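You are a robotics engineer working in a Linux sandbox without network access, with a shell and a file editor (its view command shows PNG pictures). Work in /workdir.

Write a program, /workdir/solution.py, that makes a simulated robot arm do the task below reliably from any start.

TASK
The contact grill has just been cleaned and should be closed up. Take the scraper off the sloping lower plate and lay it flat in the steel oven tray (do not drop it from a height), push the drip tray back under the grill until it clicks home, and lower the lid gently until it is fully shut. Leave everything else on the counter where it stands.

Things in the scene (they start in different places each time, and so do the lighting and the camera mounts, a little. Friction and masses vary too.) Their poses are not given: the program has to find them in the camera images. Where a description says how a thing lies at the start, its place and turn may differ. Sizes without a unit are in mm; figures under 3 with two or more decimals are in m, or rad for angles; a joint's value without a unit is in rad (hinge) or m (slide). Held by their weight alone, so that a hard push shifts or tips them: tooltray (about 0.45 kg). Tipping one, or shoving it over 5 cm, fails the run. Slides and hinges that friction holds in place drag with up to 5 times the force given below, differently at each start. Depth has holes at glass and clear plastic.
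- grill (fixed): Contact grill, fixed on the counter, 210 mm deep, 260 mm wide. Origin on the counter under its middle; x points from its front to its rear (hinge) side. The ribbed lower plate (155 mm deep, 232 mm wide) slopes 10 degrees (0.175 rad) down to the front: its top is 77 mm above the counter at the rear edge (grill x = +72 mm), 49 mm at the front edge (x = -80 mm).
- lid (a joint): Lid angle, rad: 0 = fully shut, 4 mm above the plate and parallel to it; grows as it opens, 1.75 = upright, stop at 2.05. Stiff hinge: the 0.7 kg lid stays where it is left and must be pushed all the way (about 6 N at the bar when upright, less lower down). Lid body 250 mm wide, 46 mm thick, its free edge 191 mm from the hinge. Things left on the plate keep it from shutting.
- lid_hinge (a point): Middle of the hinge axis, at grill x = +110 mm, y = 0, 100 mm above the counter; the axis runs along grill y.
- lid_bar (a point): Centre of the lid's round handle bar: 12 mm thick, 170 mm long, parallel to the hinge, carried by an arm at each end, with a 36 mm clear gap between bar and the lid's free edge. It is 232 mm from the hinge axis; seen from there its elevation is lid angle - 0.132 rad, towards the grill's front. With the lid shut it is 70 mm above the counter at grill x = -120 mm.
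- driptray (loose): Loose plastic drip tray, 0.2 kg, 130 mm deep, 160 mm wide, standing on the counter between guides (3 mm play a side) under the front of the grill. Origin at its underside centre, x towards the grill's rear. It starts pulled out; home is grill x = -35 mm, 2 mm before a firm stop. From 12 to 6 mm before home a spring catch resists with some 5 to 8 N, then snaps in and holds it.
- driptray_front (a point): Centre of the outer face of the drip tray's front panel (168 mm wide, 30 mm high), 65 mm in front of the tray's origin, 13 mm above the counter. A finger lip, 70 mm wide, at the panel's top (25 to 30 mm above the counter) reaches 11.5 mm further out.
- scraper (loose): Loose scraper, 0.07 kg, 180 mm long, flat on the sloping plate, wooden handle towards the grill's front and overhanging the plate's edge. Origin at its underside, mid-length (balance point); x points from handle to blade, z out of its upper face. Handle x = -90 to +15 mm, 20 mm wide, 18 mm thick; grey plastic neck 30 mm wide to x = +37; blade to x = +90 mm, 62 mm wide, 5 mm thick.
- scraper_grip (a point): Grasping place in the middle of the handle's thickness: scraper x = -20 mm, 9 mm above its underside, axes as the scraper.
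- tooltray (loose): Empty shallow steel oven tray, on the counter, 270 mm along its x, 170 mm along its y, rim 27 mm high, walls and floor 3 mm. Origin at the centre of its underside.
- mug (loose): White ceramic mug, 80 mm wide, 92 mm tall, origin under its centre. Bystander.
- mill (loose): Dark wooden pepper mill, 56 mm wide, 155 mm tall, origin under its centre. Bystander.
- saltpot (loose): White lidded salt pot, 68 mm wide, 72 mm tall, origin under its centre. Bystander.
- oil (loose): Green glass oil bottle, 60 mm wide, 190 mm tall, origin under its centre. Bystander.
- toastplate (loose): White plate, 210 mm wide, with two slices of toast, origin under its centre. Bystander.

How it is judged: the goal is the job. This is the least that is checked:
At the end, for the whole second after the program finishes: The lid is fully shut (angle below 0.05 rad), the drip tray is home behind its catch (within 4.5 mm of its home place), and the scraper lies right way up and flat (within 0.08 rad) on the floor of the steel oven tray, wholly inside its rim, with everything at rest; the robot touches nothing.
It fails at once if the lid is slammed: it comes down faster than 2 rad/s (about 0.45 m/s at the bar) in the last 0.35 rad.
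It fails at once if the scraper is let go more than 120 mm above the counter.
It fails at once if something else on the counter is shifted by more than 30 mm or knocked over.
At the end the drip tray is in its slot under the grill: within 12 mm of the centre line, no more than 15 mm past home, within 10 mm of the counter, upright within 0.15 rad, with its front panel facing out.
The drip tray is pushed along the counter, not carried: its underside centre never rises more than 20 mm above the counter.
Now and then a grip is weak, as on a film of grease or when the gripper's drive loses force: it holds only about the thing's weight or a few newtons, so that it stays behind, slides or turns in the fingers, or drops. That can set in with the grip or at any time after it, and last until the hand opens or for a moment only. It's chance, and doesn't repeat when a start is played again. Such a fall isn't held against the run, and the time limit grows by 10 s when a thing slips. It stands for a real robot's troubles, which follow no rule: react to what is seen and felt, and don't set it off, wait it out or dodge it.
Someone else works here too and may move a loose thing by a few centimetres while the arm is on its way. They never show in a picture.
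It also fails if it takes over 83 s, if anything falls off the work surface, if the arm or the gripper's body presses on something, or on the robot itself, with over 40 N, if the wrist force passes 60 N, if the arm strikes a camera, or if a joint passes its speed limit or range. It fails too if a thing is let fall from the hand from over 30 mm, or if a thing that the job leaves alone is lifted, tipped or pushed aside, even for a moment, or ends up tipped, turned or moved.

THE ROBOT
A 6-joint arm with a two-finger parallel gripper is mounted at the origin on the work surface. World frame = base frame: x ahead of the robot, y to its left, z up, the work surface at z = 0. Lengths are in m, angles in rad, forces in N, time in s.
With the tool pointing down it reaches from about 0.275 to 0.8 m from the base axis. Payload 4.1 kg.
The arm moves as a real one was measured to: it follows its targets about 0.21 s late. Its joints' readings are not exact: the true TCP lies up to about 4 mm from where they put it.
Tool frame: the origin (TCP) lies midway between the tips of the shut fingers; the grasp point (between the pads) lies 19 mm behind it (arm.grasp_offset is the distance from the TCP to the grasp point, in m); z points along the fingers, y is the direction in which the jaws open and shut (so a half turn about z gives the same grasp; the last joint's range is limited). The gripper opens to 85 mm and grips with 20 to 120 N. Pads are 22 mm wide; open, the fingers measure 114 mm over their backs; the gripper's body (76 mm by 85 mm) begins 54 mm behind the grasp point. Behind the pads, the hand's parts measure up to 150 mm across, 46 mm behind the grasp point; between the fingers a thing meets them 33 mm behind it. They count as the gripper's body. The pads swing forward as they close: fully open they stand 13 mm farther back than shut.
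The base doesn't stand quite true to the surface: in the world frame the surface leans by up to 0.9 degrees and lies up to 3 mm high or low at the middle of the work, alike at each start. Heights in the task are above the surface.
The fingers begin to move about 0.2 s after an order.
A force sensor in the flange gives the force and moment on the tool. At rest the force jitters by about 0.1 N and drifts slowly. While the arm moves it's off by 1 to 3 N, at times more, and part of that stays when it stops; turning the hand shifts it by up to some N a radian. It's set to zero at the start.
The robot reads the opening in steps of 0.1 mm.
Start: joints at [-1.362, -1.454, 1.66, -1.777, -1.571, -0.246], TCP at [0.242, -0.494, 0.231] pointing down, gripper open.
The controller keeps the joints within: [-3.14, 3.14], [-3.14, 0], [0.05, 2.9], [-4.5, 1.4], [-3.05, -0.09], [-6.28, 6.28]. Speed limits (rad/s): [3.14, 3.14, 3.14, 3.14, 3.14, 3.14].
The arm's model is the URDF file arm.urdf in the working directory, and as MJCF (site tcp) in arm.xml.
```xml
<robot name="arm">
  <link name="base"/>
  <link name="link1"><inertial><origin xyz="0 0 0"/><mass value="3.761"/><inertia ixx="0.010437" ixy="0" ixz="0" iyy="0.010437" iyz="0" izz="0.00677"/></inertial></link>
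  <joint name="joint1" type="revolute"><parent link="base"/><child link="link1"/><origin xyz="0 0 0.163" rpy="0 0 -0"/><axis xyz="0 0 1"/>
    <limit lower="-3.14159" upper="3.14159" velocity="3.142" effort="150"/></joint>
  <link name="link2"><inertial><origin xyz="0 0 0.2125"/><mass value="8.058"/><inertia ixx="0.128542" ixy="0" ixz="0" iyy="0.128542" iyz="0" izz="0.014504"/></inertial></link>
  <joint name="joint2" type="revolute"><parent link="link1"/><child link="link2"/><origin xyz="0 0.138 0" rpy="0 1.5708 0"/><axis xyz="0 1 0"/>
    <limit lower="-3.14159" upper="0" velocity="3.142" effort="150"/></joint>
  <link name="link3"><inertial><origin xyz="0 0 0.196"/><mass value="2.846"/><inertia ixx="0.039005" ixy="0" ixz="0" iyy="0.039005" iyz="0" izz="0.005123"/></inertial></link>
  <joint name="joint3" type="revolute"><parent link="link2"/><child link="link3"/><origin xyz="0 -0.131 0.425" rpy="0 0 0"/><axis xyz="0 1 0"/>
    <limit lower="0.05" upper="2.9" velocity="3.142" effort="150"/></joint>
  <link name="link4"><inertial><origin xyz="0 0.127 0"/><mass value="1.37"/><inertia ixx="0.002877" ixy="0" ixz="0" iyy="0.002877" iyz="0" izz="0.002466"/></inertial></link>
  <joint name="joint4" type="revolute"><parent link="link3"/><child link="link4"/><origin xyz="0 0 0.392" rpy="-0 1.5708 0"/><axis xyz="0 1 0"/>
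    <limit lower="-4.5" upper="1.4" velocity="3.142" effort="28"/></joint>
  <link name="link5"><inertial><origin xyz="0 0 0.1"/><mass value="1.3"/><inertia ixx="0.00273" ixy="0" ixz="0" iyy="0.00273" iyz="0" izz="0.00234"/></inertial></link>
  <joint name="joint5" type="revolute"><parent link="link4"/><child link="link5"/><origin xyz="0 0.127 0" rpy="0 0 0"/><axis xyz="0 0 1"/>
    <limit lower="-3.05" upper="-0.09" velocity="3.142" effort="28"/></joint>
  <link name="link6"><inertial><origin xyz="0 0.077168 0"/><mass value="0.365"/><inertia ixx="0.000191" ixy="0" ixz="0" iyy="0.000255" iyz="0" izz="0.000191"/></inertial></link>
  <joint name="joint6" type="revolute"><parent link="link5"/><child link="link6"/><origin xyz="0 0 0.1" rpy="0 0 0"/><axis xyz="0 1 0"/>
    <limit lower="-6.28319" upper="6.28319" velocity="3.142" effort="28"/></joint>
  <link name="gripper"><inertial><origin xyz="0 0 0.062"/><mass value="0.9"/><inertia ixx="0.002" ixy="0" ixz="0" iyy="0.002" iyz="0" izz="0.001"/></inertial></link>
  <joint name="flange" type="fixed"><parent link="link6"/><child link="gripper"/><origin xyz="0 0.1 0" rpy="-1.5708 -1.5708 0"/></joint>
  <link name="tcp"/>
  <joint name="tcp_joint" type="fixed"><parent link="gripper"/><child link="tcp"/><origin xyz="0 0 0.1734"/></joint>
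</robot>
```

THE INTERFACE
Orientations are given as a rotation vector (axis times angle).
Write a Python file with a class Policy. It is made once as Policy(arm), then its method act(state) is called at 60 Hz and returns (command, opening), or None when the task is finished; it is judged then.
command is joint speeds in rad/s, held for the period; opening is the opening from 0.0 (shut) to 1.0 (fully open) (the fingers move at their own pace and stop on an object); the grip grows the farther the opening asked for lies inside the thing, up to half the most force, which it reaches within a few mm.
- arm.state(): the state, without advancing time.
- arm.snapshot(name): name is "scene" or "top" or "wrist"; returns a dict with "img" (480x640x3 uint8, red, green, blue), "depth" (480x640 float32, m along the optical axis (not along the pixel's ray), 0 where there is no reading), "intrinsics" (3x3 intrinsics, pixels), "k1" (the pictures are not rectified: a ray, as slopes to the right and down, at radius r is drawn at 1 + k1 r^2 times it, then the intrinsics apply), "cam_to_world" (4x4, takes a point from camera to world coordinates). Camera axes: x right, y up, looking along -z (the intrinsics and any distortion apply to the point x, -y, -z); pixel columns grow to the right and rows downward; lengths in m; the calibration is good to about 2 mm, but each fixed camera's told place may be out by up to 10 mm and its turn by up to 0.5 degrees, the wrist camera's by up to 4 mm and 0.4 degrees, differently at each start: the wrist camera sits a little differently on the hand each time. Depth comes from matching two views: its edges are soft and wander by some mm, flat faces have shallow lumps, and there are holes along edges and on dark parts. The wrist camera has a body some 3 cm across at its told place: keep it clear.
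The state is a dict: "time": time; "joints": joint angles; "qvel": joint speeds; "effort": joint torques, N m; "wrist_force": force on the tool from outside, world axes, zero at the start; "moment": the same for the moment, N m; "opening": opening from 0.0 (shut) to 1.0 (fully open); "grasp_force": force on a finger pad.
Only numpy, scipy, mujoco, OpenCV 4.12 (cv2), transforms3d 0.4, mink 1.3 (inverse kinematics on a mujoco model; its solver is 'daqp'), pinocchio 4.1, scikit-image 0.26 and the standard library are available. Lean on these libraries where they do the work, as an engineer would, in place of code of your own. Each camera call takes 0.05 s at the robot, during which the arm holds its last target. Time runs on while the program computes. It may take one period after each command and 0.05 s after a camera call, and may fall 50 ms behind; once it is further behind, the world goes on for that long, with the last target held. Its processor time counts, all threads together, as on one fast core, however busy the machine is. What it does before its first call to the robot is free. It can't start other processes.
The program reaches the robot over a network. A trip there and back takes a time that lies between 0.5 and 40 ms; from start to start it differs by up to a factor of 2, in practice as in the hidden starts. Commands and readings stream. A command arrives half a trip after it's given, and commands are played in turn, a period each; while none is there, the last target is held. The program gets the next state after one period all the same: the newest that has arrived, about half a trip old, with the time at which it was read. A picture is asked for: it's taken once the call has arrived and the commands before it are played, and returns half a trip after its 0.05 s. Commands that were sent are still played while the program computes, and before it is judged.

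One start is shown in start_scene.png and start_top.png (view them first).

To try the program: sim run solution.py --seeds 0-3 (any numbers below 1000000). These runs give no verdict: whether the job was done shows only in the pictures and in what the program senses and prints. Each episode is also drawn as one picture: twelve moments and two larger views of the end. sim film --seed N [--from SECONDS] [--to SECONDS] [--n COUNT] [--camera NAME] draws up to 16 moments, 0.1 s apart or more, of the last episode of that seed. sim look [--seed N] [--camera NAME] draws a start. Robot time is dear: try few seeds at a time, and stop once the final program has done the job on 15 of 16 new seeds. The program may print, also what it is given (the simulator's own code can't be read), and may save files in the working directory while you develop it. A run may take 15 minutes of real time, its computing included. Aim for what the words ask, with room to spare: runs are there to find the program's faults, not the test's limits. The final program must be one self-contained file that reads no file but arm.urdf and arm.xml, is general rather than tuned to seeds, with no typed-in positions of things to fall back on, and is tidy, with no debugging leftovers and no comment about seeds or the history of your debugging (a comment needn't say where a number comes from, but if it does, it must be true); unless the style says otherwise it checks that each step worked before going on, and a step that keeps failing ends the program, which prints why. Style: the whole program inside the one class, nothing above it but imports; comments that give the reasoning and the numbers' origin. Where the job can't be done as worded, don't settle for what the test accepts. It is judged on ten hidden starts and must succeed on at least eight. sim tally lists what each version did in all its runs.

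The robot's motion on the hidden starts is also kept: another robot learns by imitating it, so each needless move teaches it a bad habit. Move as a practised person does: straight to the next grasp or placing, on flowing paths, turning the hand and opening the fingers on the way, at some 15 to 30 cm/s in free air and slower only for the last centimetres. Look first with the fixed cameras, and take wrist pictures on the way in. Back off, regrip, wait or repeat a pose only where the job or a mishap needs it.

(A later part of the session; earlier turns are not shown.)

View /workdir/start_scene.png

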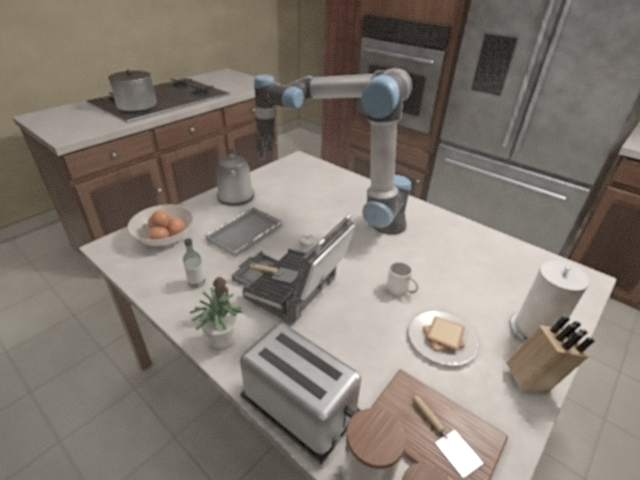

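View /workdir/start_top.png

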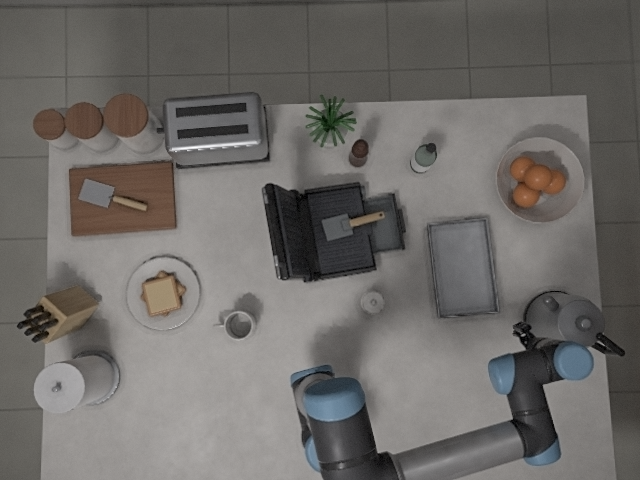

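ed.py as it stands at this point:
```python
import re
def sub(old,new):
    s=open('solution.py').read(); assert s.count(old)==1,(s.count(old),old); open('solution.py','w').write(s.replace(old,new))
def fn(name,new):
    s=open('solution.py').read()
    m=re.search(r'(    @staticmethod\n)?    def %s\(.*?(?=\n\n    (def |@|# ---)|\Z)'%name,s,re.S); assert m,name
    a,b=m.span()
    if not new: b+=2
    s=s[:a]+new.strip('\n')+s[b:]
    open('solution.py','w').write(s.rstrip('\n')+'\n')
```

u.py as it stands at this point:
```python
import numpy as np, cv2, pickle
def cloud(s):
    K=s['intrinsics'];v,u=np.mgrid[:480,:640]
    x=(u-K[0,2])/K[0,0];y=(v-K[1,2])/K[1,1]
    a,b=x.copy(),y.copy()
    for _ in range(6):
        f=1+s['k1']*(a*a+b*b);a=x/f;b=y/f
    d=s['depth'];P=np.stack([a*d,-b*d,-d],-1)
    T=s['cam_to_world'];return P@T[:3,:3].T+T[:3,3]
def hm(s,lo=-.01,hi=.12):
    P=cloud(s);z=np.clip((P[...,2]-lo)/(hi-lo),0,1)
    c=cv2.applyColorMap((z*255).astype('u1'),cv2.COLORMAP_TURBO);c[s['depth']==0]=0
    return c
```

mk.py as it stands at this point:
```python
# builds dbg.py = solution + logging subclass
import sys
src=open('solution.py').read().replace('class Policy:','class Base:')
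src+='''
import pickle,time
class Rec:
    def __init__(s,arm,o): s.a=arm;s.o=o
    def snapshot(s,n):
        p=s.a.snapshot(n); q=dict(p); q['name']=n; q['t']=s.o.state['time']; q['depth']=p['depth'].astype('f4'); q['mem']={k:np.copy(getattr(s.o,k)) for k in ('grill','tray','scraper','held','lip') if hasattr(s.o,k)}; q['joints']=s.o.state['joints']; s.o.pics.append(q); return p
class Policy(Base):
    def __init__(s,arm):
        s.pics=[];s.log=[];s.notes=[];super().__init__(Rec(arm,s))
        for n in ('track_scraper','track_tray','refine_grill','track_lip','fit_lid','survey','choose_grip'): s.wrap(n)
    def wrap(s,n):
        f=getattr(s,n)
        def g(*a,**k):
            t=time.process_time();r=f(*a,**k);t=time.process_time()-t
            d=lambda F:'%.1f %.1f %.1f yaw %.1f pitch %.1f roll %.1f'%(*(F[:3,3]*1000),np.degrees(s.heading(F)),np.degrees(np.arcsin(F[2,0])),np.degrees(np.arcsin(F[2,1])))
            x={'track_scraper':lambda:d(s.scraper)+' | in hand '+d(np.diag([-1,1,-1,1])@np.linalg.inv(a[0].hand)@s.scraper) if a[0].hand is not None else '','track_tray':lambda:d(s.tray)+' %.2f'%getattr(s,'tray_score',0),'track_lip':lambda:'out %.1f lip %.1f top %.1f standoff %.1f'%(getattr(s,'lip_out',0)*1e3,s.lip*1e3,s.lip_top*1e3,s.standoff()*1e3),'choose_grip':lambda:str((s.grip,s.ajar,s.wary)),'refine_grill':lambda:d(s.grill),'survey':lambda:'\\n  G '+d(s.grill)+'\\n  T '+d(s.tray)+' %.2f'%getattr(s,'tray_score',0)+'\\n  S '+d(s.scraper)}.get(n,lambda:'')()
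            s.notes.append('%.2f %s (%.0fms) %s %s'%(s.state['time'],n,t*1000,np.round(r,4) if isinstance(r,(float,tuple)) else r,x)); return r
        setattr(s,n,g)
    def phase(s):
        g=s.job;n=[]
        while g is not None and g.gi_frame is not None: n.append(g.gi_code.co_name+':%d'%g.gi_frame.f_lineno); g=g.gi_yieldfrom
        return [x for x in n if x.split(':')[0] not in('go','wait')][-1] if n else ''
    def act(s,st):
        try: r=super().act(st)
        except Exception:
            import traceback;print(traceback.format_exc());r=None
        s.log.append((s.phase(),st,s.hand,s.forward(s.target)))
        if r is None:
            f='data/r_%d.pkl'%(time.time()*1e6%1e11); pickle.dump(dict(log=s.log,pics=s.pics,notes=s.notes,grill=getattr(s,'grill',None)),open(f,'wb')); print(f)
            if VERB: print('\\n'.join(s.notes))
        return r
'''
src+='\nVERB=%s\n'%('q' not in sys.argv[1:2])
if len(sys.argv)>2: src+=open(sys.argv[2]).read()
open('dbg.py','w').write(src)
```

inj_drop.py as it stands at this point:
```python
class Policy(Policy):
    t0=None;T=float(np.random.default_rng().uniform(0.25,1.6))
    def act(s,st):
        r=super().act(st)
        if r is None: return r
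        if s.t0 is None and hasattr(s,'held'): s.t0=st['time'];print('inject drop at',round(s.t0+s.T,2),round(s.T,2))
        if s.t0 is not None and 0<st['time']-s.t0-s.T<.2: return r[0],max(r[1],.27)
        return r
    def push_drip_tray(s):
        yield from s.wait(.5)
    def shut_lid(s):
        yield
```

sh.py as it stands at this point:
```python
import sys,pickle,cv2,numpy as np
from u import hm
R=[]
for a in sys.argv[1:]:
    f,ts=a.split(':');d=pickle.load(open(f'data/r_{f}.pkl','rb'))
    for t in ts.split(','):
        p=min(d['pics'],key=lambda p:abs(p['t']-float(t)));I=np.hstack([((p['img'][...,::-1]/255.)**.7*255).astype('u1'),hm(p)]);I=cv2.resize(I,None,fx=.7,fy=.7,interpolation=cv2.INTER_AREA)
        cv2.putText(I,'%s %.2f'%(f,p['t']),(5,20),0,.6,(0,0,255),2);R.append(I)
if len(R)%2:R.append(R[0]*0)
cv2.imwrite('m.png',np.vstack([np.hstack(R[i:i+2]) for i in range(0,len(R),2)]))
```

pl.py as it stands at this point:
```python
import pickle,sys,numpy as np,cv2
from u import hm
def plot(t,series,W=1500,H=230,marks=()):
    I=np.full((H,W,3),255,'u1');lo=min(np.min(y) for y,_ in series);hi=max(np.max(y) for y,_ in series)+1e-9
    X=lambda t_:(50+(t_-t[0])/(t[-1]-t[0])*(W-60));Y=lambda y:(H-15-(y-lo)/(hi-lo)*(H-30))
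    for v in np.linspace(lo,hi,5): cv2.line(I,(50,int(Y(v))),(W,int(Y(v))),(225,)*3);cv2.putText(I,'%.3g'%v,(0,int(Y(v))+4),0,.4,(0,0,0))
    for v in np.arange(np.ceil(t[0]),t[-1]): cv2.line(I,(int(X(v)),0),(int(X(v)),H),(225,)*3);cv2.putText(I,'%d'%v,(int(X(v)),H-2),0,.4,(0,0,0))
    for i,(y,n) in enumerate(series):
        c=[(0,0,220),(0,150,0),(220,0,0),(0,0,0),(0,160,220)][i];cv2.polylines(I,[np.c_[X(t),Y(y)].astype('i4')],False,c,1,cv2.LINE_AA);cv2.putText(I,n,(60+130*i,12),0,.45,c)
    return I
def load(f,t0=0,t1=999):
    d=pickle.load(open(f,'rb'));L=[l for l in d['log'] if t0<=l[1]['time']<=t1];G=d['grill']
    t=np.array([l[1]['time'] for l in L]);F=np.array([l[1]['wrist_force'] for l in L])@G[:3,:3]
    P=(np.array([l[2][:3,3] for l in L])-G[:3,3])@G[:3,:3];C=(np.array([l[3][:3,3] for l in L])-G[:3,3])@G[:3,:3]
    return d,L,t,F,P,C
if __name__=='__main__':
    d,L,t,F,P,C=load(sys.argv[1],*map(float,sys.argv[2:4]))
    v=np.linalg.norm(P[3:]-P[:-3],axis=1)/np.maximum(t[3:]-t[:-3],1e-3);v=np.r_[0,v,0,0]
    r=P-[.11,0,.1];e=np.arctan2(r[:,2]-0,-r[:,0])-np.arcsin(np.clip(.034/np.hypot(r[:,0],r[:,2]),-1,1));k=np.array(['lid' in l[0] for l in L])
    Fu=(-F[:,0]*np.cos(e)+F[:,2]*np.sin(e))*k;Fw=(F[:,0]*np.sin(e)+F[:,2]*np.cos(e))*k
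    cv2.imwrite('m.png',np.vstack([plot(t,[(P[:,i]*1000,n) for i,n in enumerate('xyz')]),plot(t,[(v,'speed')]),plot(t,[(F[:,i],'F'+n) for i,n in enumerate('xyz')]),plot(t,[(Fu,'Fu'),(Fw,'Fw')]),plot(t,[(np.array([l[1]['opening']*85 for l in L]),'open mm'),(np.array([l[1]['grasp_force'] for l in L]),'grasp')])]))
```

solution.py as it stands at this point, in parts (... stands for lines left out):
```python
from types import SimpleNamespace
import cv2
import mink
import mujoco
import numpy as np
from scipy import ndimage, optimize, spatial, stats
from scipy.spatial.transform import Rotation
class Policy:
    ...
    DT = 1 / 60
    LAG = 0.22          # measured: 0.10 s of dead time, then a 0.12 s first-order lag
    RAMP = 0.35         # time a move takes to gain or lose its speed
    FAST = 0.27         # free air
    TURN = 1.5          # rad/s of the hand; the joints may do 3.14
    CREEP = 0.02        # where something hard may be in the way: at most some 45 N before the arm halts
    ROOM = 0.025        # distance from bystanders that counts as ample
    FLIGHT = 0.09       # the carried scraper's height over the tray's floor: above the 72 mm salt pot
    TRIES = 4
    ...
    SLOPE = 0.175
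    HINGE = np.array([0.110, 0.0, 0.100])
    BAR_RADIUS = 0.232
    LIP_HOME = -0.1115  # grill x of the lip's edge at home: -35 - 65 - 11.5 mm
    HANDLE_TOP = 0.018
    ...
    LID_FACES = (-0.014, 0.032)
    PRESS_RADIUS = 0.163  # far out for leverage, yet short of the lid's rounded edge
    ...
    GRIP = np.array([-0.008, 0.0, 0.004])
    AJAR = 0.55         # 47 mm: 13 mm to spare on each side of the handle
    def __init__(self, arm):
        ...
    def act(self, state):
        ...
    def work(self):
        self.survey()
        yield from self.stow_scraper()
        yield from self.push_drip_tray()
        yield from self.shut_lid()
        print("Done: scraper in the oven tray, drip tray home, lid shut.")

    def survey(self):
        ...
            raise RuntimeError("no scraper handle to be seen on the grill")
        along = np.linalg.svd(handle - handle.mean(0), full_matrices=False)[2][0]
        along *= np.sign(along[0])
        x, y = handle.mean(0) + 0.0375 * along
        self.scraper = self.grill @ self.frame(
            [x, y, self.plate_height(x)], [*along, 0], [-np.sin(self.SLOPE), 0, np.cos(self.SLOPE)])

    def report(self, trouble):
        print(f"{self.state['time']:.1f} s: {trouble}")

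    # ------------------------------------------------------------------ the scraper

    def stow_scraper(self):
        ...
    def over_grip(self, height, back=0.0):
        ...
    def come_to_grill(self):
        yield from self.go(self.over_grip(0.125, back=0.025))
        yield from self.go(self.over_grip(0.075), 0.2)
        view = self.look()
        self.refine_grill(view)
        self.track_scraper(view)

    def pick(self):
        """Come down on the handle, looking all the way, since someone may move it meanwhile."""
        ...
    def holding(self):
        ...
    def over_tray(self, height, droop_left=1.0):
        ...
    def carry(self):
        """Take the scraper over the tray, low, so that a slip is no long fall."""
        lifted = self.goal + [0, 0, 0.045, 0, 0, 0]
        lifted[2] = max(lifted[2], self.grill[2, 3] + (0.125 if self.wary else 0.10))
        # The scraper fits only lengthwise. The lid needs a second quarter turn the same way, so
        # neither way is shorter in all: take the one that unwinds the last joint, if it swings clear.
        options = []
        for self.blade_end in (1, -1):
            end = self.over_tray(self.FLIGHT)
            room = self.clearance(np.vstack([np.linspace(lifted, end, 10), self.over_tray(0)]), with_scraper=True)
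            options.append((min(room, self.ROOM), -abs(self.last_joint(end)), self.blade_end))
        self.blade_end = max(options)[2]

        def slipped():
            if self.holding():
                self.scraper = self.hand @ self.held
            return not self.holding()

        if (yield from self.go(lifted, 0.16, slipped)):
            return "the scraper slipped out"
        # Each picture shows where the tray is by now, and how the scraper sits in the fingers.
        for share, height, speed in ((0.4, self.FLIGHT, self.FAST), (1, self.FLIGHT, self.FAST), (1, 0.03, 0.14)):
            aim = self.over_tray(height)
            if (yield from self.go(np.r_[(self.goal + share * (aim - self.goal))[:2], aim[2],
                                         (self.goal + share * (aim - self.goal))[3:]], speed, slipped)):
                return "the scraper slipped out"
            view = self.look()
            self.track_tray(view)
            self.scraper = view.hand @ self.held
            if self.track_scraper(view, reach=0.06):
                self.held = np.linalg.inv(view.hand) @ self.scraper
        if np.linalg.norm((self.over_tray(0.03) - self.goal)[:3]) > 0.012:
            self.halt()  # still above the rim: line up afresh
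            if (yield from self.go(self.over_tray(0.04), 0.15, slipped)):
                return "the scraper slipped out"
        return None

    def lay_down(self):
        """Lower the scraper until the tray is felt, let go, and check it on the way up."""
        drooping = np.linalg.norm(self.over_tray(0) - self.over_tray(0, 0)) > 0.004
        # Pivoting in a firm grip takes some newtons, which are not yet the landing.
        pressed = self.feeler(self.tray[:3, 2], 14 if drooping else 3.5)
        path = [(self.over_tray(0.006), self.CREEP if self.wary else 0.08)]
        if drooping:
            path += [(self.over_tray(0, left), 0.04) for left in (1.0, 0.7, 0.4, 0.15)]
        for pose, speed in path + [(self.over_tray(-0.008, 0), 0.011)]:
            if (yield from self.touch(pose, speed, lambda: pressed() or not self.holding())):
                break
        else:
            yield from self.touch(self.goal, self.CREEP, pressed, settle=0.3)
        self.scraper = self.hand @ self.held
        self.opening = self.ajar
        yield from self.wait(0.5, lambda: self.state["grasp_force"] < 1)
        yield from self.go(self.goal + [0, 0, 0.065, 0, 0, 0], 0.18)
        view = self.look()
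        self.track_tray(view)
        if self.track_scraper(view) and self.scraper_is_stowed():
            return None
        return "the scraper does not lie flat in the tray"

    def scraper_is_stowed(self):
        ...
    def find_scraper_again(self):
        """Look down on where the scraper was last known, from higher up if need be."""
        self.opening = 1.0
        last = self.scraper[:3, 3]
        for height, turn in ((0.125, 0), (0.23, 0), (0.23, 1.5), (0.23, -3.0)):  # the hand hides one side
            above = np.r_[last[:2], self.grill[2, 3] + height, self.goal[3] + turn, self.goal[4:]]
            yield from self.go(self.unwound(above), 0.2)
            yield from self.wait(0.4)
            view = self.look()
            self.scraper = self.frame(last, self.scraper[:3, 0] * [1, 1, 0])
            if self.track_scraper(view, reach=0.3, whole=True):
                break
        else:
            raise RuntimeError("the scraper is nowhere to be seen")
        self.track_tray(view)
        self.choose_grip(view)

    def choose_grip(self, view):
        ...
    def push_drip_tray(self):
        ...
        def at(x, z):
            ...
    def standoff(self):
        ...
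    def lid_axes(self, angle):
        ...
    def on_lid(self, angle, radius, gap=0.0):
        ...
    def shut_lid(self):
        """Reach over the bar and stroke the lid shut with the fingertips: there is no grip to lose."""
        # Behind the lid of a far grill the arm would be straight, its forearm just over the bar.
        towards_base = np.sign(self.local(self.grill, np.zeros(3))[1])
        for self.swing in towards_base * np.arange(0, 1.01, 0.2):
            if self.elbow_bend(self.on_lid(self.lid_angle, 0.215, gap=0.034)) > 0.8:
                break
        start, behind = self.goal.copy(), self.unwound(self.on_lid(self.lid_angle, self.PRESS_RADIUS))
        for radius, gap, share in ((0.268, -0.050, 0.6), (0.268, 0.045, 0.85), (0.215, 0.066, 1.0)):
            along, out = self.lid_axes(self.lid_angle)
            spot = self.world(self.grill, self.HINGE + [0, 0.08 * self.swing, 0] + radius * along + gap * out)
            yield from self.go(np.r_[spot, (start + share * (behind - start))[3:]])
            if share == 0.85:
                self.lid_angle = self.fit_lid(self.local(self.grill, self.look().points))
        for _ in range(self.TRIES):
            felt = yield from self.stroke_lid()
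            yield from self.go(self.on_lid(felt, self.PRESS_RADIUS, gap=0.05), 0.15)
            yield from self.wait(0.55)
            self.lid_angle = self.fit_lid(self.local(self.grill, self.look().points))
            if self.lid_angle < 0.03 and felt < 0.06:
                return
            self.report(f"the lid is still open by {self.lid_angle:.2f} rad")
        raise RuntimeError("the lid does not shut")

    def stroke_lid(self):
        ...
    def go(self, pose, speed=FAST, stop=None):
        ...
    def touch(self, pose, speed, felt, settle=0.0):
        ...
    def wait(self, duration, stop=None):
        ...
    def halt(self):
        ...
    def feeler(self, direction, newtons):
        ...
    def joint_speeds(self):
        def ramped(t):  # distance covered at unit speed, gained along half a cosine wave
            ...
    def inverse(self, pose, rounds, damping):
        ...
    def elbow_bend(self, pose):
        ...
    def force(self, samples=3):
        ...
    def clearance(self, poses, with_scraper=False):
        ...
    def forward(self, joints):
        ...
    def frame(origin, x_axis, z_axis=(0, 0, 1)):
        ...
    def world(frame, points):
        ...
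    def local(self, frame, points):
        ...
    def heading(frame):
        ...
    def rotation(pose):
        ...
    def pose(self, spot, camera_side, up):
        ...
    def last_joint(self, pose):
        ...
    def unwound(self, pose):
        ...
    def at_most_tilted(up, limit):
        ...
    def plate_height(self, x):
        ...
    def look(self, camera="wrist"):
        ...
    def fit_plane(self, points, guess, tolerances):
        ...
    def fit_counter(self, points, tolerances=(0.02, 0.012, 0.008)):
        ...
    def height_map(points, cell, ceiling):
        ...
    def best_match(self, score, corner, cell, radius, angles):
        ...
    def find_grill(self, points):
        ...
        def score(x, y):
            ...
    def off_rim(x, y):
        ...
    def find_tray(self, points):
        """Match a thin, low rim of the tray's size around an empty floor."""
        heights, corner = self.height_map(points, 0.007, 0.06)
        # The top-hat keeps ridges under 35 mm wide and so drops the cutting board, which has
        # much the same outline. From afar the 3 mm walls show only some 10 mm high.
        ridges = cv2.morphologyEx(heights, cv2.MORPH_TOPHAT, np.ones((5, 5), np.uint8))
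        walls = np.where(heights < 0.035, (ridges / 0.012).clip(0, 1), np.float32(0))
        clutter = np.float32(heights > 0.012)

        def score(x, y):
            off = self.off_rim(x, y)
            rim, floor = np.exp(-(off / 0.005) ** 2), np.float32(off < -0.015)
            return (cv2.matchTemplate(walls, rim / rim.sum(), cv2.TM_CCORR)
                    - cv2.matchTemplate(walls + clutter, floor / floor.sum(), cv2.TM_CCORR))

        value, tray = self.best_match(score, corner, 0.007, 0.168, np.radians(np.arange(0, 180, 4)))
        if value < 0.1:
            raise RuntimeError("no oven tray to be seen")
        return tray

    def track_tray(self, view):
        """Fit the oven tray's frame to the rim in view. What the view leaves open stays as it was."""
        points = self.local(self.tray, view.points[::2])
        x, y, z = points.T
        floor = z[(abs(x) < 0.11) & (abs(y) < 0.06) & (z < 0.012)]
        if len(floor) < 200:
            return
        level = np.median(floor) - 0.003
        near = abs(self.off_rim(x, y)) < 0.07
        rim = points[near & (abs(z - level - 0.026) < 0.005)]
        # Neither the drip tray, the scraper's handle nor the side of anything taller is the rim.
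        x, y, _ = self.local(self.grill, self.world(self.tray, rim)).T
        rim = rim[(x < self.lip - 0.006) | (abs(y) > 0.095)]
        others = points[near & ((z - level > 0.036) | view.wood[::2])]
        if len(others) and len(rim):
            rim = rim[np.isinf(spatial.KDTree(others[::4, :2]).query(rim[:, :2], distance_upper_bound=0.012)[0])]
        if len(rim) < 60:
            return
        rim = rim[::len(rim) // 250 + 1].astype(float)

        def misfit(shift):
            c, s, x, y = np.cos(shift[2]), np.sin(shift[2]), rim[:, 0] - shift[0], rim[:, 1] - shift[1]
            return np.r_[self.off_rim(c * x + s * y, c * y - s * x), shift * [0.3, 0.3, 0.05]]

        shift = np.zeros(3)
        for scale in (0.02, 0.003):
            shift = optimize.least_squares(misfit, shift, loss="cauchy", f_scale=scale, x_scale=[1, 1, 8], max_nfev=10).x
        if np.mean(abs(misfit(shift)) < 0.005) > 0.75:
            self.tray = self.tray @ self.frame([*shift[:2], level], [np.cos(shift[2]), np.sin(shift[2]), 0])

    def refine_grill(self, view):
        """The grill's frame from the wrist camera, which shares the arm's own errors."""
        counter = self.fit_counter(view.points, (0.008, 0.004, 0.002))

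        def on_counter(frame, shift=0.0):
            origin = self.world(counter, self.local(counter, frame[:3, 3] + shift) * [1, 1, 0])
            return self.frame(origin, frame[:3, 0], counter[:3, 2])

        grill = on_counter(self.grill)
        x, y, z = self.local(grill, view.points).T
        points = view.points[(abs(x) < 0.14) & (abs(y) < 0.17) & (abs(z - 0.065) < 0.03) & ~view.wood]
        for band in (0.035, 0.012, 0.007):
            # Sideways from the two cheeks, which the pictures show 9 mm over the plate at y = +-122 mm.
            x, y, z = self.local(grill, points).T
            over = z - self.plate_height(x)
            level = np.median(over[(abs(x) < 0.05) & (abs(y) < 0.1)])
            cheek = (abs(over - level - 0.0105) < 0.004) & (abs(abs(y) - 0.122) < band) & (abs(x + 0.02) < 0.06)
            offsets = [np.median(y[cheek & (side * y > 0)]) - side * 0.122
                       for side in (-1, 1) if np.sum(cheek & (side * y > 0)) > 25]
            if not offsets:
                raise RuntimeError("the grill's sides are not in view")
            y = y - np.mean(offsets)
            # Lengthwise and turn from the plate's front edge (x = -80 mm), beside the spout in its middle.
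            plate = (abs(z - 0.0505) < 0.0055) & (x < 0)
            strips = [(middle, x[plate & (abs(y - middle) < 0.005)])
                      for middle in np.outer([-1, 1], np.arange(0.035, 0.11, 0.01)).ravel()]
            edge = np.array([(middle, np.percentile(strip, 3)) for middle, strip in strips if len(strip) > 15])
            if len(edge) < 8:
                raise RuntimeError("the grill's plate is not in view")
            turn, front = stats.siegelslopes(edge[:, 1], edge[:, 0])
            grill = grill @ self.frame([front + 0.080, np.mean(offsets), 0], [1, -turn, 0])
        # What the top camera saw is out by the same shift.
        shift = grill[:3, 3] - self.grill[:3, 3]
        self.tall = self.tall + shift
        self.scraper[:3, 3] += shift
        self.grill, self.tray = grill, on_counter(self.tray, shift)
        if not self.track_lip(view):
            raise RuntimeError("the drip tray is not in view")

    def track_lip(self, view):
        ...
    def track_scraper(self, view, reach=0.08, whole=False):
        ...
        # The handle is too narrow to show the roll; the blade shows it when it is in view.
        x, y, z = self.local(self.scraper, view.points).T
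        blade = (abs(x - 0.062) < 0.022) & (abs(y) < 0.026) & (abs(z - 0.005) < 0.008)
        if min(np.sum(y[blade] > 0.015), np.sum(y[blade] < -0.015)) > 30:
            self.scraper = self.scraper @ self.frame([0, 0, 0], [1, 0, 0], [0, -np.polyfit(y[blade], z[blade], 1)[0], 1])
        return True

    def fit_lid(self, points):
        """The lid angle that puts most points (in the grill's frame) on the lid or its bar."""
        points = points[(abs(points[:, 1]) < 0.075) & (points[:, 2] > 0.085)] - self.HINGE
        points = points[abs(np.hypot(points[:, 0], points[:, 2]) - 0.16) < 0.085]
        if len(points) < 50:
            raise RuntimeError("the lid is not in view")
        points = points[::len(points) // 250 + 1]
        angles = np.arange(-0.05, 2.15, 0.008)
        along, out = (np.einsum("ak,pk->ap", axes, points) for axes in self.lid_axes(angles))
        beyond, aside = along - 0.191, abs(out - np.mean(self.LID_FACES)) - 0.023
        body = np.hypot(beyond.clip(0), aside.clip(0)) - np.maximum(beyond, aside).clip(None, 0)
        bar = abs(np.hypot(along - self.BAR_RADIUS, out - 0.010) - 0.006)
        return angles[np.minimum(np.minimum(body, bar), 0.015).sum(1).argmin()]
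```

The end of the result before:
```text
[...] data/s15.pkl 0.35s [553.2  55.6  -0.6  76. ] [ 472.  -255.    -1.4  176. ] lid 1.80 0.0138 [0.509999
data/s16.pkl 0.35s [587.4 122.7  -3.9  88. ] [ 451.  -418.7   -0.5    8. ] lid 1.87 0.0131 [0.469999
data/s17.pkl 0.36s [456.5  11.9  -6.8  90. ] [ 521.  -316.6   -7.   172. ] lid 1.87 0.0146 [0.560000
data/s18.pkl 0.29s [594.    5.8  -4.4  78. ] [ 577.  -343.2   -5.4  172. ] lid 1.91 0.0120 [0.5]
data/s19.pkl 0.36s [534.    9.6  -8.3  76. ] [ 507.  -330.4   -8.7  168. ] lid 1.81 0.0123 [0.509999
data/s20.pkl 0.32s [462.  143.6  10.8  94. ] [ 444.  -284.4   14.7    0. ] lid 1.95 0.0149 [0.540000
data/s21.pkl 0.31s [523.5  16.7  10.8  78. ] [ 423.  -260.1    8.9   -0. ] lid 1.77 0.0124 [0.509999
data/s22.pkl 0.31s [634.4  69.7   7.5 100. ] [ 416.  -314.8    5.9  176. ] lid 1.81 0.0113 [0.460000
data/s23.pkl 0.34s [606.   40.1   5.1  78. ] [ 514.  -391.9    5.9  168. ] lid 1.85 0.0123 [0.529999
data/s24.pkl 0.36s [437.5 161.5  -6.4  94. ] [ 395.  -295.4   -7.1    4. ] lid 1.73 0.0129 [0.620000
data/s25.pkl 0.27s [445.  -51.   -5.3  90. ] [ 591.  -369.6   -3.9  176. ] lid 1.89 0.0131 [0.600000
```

```bash
cd /workdir; cat > e9.py <<'E'
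from ed import *
sub("        if value < 0.1:\n","        if value < 0.33:  # in trials the tray scored over 0.45, anything else under 0.27\n")
sub("        self.survey()\n","        yield from self.insist(self.survey)\n")
sub('''    def report(self, trouble):''','''    def insist(self, sighting):
        """Run a sighting that the job cannot do without; if it fails, pause and look again."""
        for _ in range(self.TRIES - 1):
            try:
                return sighting()
            except RuntimeError as trouble:
                self.report(trouble)
                yield from self.wait(0.4)
        return sighting()

    def report(self, trouble):''')
sub('''        view = self.look()
        self.refine_grill(view)
        self.track_scraper(view)
''','''        yield from self.insist(self.refine_grill)
''')
sub('''    def refine_grill(self, view):
        """The grill's frame from the wrist camera, which shares the arm's own errors."""
''','''    def refine_grill(self):
        """The grill's frame from the wrist camera, which shares the arm's own errors."""
        view = self.look()
''')
sub('''        if not self.track_lip(view):
            raise RuntimeError("the drip tray is not in view")
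''','''        self.track_scraper(view)
        if not self.track_lip(view):
            raise RuntimeError("the drip tray is not in view")
''')
sub('''            if share == 0.85:
                self.lid_angle = self.fit_lid(self.local(self.grill, self.look().points))
''','''            if share == 0.85:
                yield from self.insist(self.sight_lid)
''')
sub('''            self.lid_angle = self.fit_lid(self.local(self.grill, self.look().points))
            if self.lid''','''            yield from self.insist(self.sight_lid)
            if self.lid''')
sub('''    def fit_lid(self, points):''','''    def sight_lid(self):
        self.lid_angle = self.fit_lid(self.local(self.grill, self.look().points))

    def fit_lid(self, points):''')
sub('''        """Fit the oven tray's frame to the rim in view. What the view leaves open stays as it was."""''','''        """Fit the oven tray's frame to its rim; what the view leaves open stays. False if not seen."""''')
sub("        if len(floor) < 200:\n            return\n","        if len(floor) < 200:\n            return False\n")
sub("        if len(rim) < 60:\n            return\n","        if len(rim) < 60:\n            return False\n")
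sub('''        if np.mean(abs(misfit(shift)) < 0.005) > 0.75:
            self.tray = self.tray @ self.frame([*shift[:2], level], [np.cos(shift[2]), np.sin(shift[2]), 0])
''','''        if np.mean(abs(misfit(shift)) < 0.005) < 0.75:
            return False
        self.tray = self.tray @ self.frame([*shift[:2], level], [np.cos(shift[2]), np.sin(shift[2]), 0])
        return True
''')
sub('''            if (yield from self.go(np.r_[(self.goal + share * (aim - self.goal))[:2], aim[2],
                                         (self.goal + share * (aim - self.goal))[3:]], speed, slipped)):
                return "the scraper slipped out"
            view = self.look()
            self.track_tray(view)
''','''            waypoint = self.goal + share * (aim - self.goal)
            waypoint[2] = aim[2]
            if (yield from self.go(waypoint, speed, slipped)):
                return "the scraper slipped out"
            view = self.look()
            tray_seen = self.track_tray(view)
''')
sub('''        if np.linalg.norm((self.over_tray(0.03) - self.goal)[:3]) > 0.012:
            self.halt()  # still above the rim: line up afresh
''','''        if not tray_seen:
            self.halt()
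            yield from self.go(self.over_tray(self.FLIGHT), 0.15)
            yield from self.insist(self.sight_tray)
        if np.linalg.norm((self.over_tray(0.03) - self.goal)[:3]) > 0.012:
            self.halt()  # still above the rim: line up afresh
''')
sub('''    def track_tray(self, view):''','''    def sight_tray(self):
        if not self.track_tray(self.look()):
            raise RuntimeError("the oven tray is not under the hand")

    def track_tray(self, view):''')
sub('''        for height, turn in ((0.125, 0), (0.23, 0), (0.23, 1.5), (0.23, -3.0)):  # the hand hides one side
            above = np.r_[last[:2], self.grill[2, 3] + height, self.goal[3] + turn, self.goal[4:]]
            yield from self.go(self.unwound(above), 0.2)
''','''        attitude = self.pose(last, self.hand[:3, 0], -self.hand[:3, 2])[3:]
        for height, turn in ((0.125, 0), (0.23, 0), (0.23, 1.5), (0.23, -1.5)):  # the hand hides one side
            above = np.r_[last[:2], self.grill[2, 3] + height, attitude + [turn, 0, 0]]
            yield from self.go(self.unwound(above), 0.2)
''')
E
python e9.py
python - <<'E'
s=open('mk.py').read()
s=s.replace("s.o.pics.append(q); return p","s.o.put('pics',q); return p").replace("s.pics=[];s.log=[];s.notes=[];","s.fn='data/r_%d.pkl'%(time.time()*1e6%1e11);s.f=open(s.fn,'wb');print(s.fn);")
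s=s.replace("    def wrap(s,n):","    def put(s,k,v):\n        pickle.dump((k,v),s.f);s.f.flush()\n        if k=='notes' and VERB: print(v)\n    def wrap(s,n):")
s=s.replace("s.notes.append(","s.put('notes',").replace("s.log.append((s.phase(),st,s.hand,s.forward(s.target)))","s.put('log',(s.phase(),st,s.hand,s.forward(s.target)));s.put('grill',getattr(s,'grill',None))")
a=s.index("        if r is None:\n            f=");b=s.index("        return r\n'''");s=s[:a]+s[b:]
open('mk.py','w').write(s)
open('u.py','a').write('''
def rd(f):
    d=dict(pics=[],log=[],notes=[],grill=[]);h=open(f,'rb')
    try:
        while 1: k,v=pickle.load(h);d[k].append(v)
    except Exception: pass
    d['grill']=d['grill'][-1];return d
''')
for f in ('pl.py','sh.py'):
    s=open(f).read().replace("from u import hm","from u import hm,rd").replace("pickle.load(open(f,'rb'))","rd(f)").replace("pickle.load(open(f'data/r_{f}.pkl','rb'))","rd(f'data/r_{f}.pkl')");open(f,'w').write(s)
E
sed -i 's/uniform(0.25,1.6)/uniform(0.45,1.0)/' inj_drop.py; python mk.py v inj_drop.py && sim run dbg.py --seeds 6,7,10,14,17,18 | grep -v -E "track_tray|track_lip|^      [GTS]|survey|fit_lid|^    [0-4]\.[0-9]+ track|refine|drawn"
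```

```text
seed 6: ran (13.81 s, 0.47 s of it while the program computed)
  peaks (forces smoothed over 0.04 s; joint_speed as a share of its limit): {'wrist_N': 20.47, 'joint_speed': 0.52}
  printed:
    data/r_18346937835.pkl
    inject drop at 5.05 0.55
    5.30 track_scraper (4ms) True 415.7 22.6 92.8 yaw 111.0 pitch 8.3 roll -3.3 | in hand 7.5 1.4 -4.6 yaw -0.2 pitch 0.2 roll 0.0
    5.5 s: the scraper slipped out
    6.48 track_scraper (6ms) True 407.5 -16.4 36.1 yaw 115.2 pitch 11.1 roll -5.2 | in hand 6.5 -3.1 -86.8 yaw -10.4 pitch 4.8 roll -2.1
    6.48 choose_grip (1ms) None (array([-0.008,  0.   ,  0.004]), 0.55, np.False_)
    6.86 track_scraper (4ms) True 408.7 -15.6 36.2 yaw 115.4 pitch 11.1 roll -5.4 | in hand -0.8 1.4 -84.3 yaw -7.4 pitch 4.2 roll -1.9
    7.25 track_scraper (8ms) True 408.1 -16.1 36.2 yaw 115.8 pitch 11.1 roll -5.4 | in hand 5.3 0.4 -50.8 yaw -1.3 pitch 1.0 roll -0.6
    8.98 track_scraper (0ms) True 405.6 -33.0 87.7 yaw 119.1 pitch 10.2 roll -5.7 | in hand 7.5 1.1 -4.1 yaw -0.8 pitch 0.2 roll 0.0
    9.61 track_scraper (0ms) True 387.3 -174.4 92.1 yaw 155.2 pitch 2.0 roll -4.7 | in hand 7.4 0.9 -4.2 yaw -1.0 pitch 0.1 roll 0.0
    10.08 track_scraper (4ms) True 375.4 -270.6 81.0 yaw -179.7 pitch -0.1 roll -0.6 | in hand 7.5 1.2 -4.2 yaw -0.7 pitch 0.2 roll 0.0
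    11.93 track_scraper (4ms) True 376.2 -282.1 3.6 yaw -176.9 pitch 0.3 roll -0.1 | in hand 6.6 1.8 -12.6 yaw -0.5 pitch 0.6 roll 0.1
    Done: scraper in the oven tray, drip tray home, lid shut.
seed 7: ran (15.99 s, 0.5 s of it while the program computed)
  peaks (forces smoothed over 0.04 s; joint_speed as a share of its limit): {'wrist_N': 15.14, 'joint_speed': 0.44}
  printed:
    data/r_18346611033.pkl
    inject drop at 5.39 0.84
    5.45 track_scraper (4ms) True 434.3 -12.2 93.3 yaw 99.4 pitch 8.4 roll -2.1 | in hand 7.4 -1.0 -4.2 yaw 0.0 pitch 0.1 roll 0.0
    5.9 s: the scraper slipped out
    6.88 track_scraper (4ms) True 433.7 -80.3 22.5 yaw 112.6 pitch 15.0 roll -7.4 | in hand 21.2 -10.8 -101.0 yaw -8.8 pitch 9.6 roll -4.8
    6.88 choose_grip (4ms) None (array([-0.008,  0.   ,  0.004]), 0.55, np.True_)
    7.34 track_scraper (0ms) True 436.2 -79.9 22.4 yaw 112.6 pitch 15.0 roll -7.6 | in hand 10.2 -6.3 -92.7 yaw -6.0 pitch 7.9 roll -4.0
    7.73 track_scraper (4ms) True 435.8 -80.0 22.6 yaw 112.7 pitch 15.1 roll -7.5 | in hand 7.3 -1.9 -51.8 yaw -1.3 pitch 1.8 roll -1.0
    10.18 track_scraper (4ms) True 436.5 -100.3 109.2 yaw 117.4 pitch 13.4 roll -8.1 | in hand 8.1 -1.0 -4.1 yaw 0.1 pitch 0.1 roll 0.0
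    10.86 track_scraper (4ms) True 433.8 -258.9 91.8 yaw 151.3 pitch 2.7 roll -5.9 | in hand 7.5 -0.6 -3.9 yaw 0.3 pitch 0.2 roll 0.0
    11.34 track_scraper (4ms) True 431.8 -355.0 80.0 yaw 171.6 pitch 0.1 roll -0.8 | in hand 8.0 -0.8 -4.0 yaw 0.2 pitch 0.2 roll 0.0
    14.10 track_scraper (6ms) True 430.0 -366.6 2.4 yaw 173.8 pitch 0.6 roll -0.1 | in hand 7.3 -0.7 -12.3 yaw 0.1 pitch 0.7 roll 0.0
    Done: scraper in the oven tray, drip tray home, lid shut.
seed 10: ran (13.54 s, 0.41 s of it while the program computed)
  peaks (forces smoothed over 0.04 s; joint_speed as a share of its limit): {'wrist_N': 11.65, 'joint_speed': 0.47}
  printed:
    data/r_18346549985.pkl
    inject drop at 5.09 0.67
    5.12 track_scraper (8ms) True 523.1 8.6 89.2 yaw 104.6 pitch 8.6 roll -4.3 | in hand 7.5 -1.7 -3.8 yaw 0.8 pitch 0.3 roll -0.4
    5.6 s: the scraper slipped out
    6.57 track_scraper (4ms) True 535.0 -69.3 32.6 yaw 120.0 pitch 9.4 roll -7.9 | in hand 23.5 7.1 -86.3 yaw -11.6 pitch 5.4 roll -4.3
    6.57 choose_grip (4ms) None (array([-0.008,  0.   ,  0.004]), 0.55, np.False_)
    6.93 track_scraper (4ms) True 536.9 -68.1 32.9 yaw 120.2 pitch 9.5 roll -7.7 | in hand 13.1 8.7 -83.8 yaw -8.6 pitch 4.9 roll -3.7
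    7.33 track_scraper (4ms) True 537.0 -68.8 33.2 yaw 119.9 pitch 9.6 roll -7.8 | in hand 7.9 1.5 -50.3 yaw -2.3 pitch 1.3 roll -0.9
    8.89 track_scraper (0ms) True 540.2 -71.7 72.8 yaw 121.3 pitch 9.5 roll -7.8 | in hand 7.4 -1.9 -3.9 yaw 0.3 pitch 0.3 roll 0.1
    9.36 track_scraper (4ms) True 566.5 -151.9 89.6 yaw 145.2 pitch 3.0 roll -6.1 | in hand 6.8 -1.9 -3.8 yaw 0.3 pitch 0.4 roll 0.0
    9.85 track_scraper (4ms) True 593.7 -241.1 76.9 yaw 171.4 pitch -0.2 roll -0.7 | in hand 7.5 -1.8 -3.9 yaw 0.5 pitch 0.3 roll -0.0
    11.67 track_scraper (4ms) True 594.2 -250.4 -0.4 yaw 173.9 pitch 0.3 roll 0.0 | in hand 7.2 -1.8 -13.2 yaw 0.4 pitch 0.7 roll 0.0
    Done: scraper in the oven tray, drip tray home, lid shut.
seed 14: ran (8.47 s, 0.37 s of it while the program computed)
  peaks (forces smoothed over 0.04 s; joint_speed as a share of its limit): {'wrist_N': 5.71, 'joint_speed': 0.34}
  printed:
    data/r_18346398435.pkl
    inject drop at 5.65 0.92
    5.75 track_scraper (4ms) True 557.7 -36.2 95.6 yaw 123.0 pitch 7.8 roll -2.0 | in hand 7.5 1.1 -4.0 yaw -0.2 pitch 0.3 roll 0.0
    6.1 s: the scraper slipped out
    Giving up: the scraper has landed upside down
seed 17: ran (13.54 s, 0.53 s of it while the program computed)
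  peaks (forces smoothed over 0.04 s; joint_speed as a share of its limit): {'wrist_N': 12.33, 'joint_speed': 0.52}
  printed:
    data/r_18366500597.pkl
    inject drop at 4.93 0.78
    5.4 s: the scraper slipped out
    6.38 track_scraper (8ms) True 467.3 -144.7 34.3 yaw 109.7 pitch 11.6 roll -4.1 | in hand 37.3 -10.2 -91.0 yaw -13.3 pitch 6.9 roll -2.7
    6.38 choose_grip (4ms) None (array([-0.008,  0.   ,  0.004]), 0.55, np.False_)
    6.79 track_scraper (4ms) True 468.2 -144.6 34.2 yaw 109.6 pitch 11.7 roll -4.1 | in hand 25.5 -6.4 -87.3 yaw -9.5 pitch 5.9 roll -2.3
    7.17 track_scraper (8ms) True 467.7 -145.4 33.8 yaw 109.7 pitch 11.8 roll -4.0 | in hand 10.7 -0.4 -51.7 yaw -2.2 pitch 1.5 roll -0.5
    8.81 track_scraper (4ms) True 470.8 -151.5 82.1 yaw 111.4 pitch 11.5 roll -4.3 | in hand 7.5 -0.7 -4.3 yaw -0.3 pitch 0.2 roll -0.0
    9.32 track_scraper (4ms) True 500.7 -235.9 93.7 yaw 141.0 pitch 4.1 roll -5.2 | in hand 8.1 -0.2 -4.4 yaw 0.1 pitch 0.2 roll -0.3
    9.78 track_scraper (4ms) True 531.5 -319.6 82.1 yaw 169.0 pitch 0.3 roll -0.9 | in hand 8.1 -0.6 -4.3 yaw -0.1 pitch 0.3 roll -0.3
    11.68 track_scraper (0ms) True 537.6 -326.9 4.4 yaw 172.5 pitch 0.3 roll 0.0 | in hand 7.3 -0.4 -12.6 yaw 0.1 pitch 0.5 roll -0.3
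    Done: scraper in the oven tray, drip tray home, lid shut.
seed 18: ran (13.62 s, 0.23 s of it while the program computed)
  peaks (forces smoothed over 0.04 s; joint_speed as a share of its limit): {'wrist_N': 10.07, 'joint_speed': 0.55}; upsets: ['tooltray was moved 35 mm at 5.3 s']
  printed:
    data/r_18375439101.pkl
    inject drop at 5.08 0.97
    5.6 s: the scraper slipped out
    6.48 track_scraper (8ms) True 551.4 -183.4 30.3 yaw 110.3 pitch 2.4 roll -1.3 | in hand 19.2 -1.1 -93.8 yaw -14.2 pitch -1.0 roll 1.0
    6.48 choose_grip (4ms) None (array([-0.008,  0.   ,  0.004]), 0.55, np.False_)
    6.88 track_scraper (4ms) True 551.4 -183.1 30.3 yaw 110.8 pitch 2.5 roll -1.4 | in hand 10.6 3.2 -89.7 yaw -9.3 pitch -1.0 roll 0.9
    7.27 track_scraper (4ms) True 551.5 -183.5 30.3 yaw 110.6 pitch 2.5 roll -1.3 | in hand 8.4 0.7 -50.7 yaw -1.9 pitch -0.2 roll 0.3
    8.91 track_scraper (4ms) True 552.3 -186.9 79.0 yaw 111.4 pitch 2.6 roll -1.3 | in hand 8.2 0.5 -4.1 yaw -0.6 pitch 0.2 roll 0.0
    9.39 track_scraper (4ms) True 573.9 -252.1 94.5 yaw 139.4 pitch 0.9 roll -1.2 | in hand 8.1 0.9 -4.1 yaw -0.3 pitch 0.2 roll 0.0
    9.88 track_scraper (4ms) True 598.4 -321.0 82.0 yaw 168.4 pitch 0.0 roll -0.0 | in hand 8.1 0.6 -4.1 yaw -0.5 pitch 0.3 roll 0.0
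    11.75 track_scraper (4ms) True 601.1 -328.3 4.9 yaw 171.3 pitch 0.3 roll 0.1 | in hand 7.3 0.6 -12.5 yaw -0.6 pitch 0.6 roll 0.0
    Done: scraper in the oven tray, drip tray home, lid shut.
6 run
```

```bash
cd /workdir; python sh.py 18346398435:7.2 18346611033:6.88 18375439101:6.48 18366500597:6.38; sim film --seed 14 --from 5.7 --to 6.9 --n 12 --camera wrist
```

View /workdir/m.png

```text
picture: /workdir/pics/part_2_14.png
```

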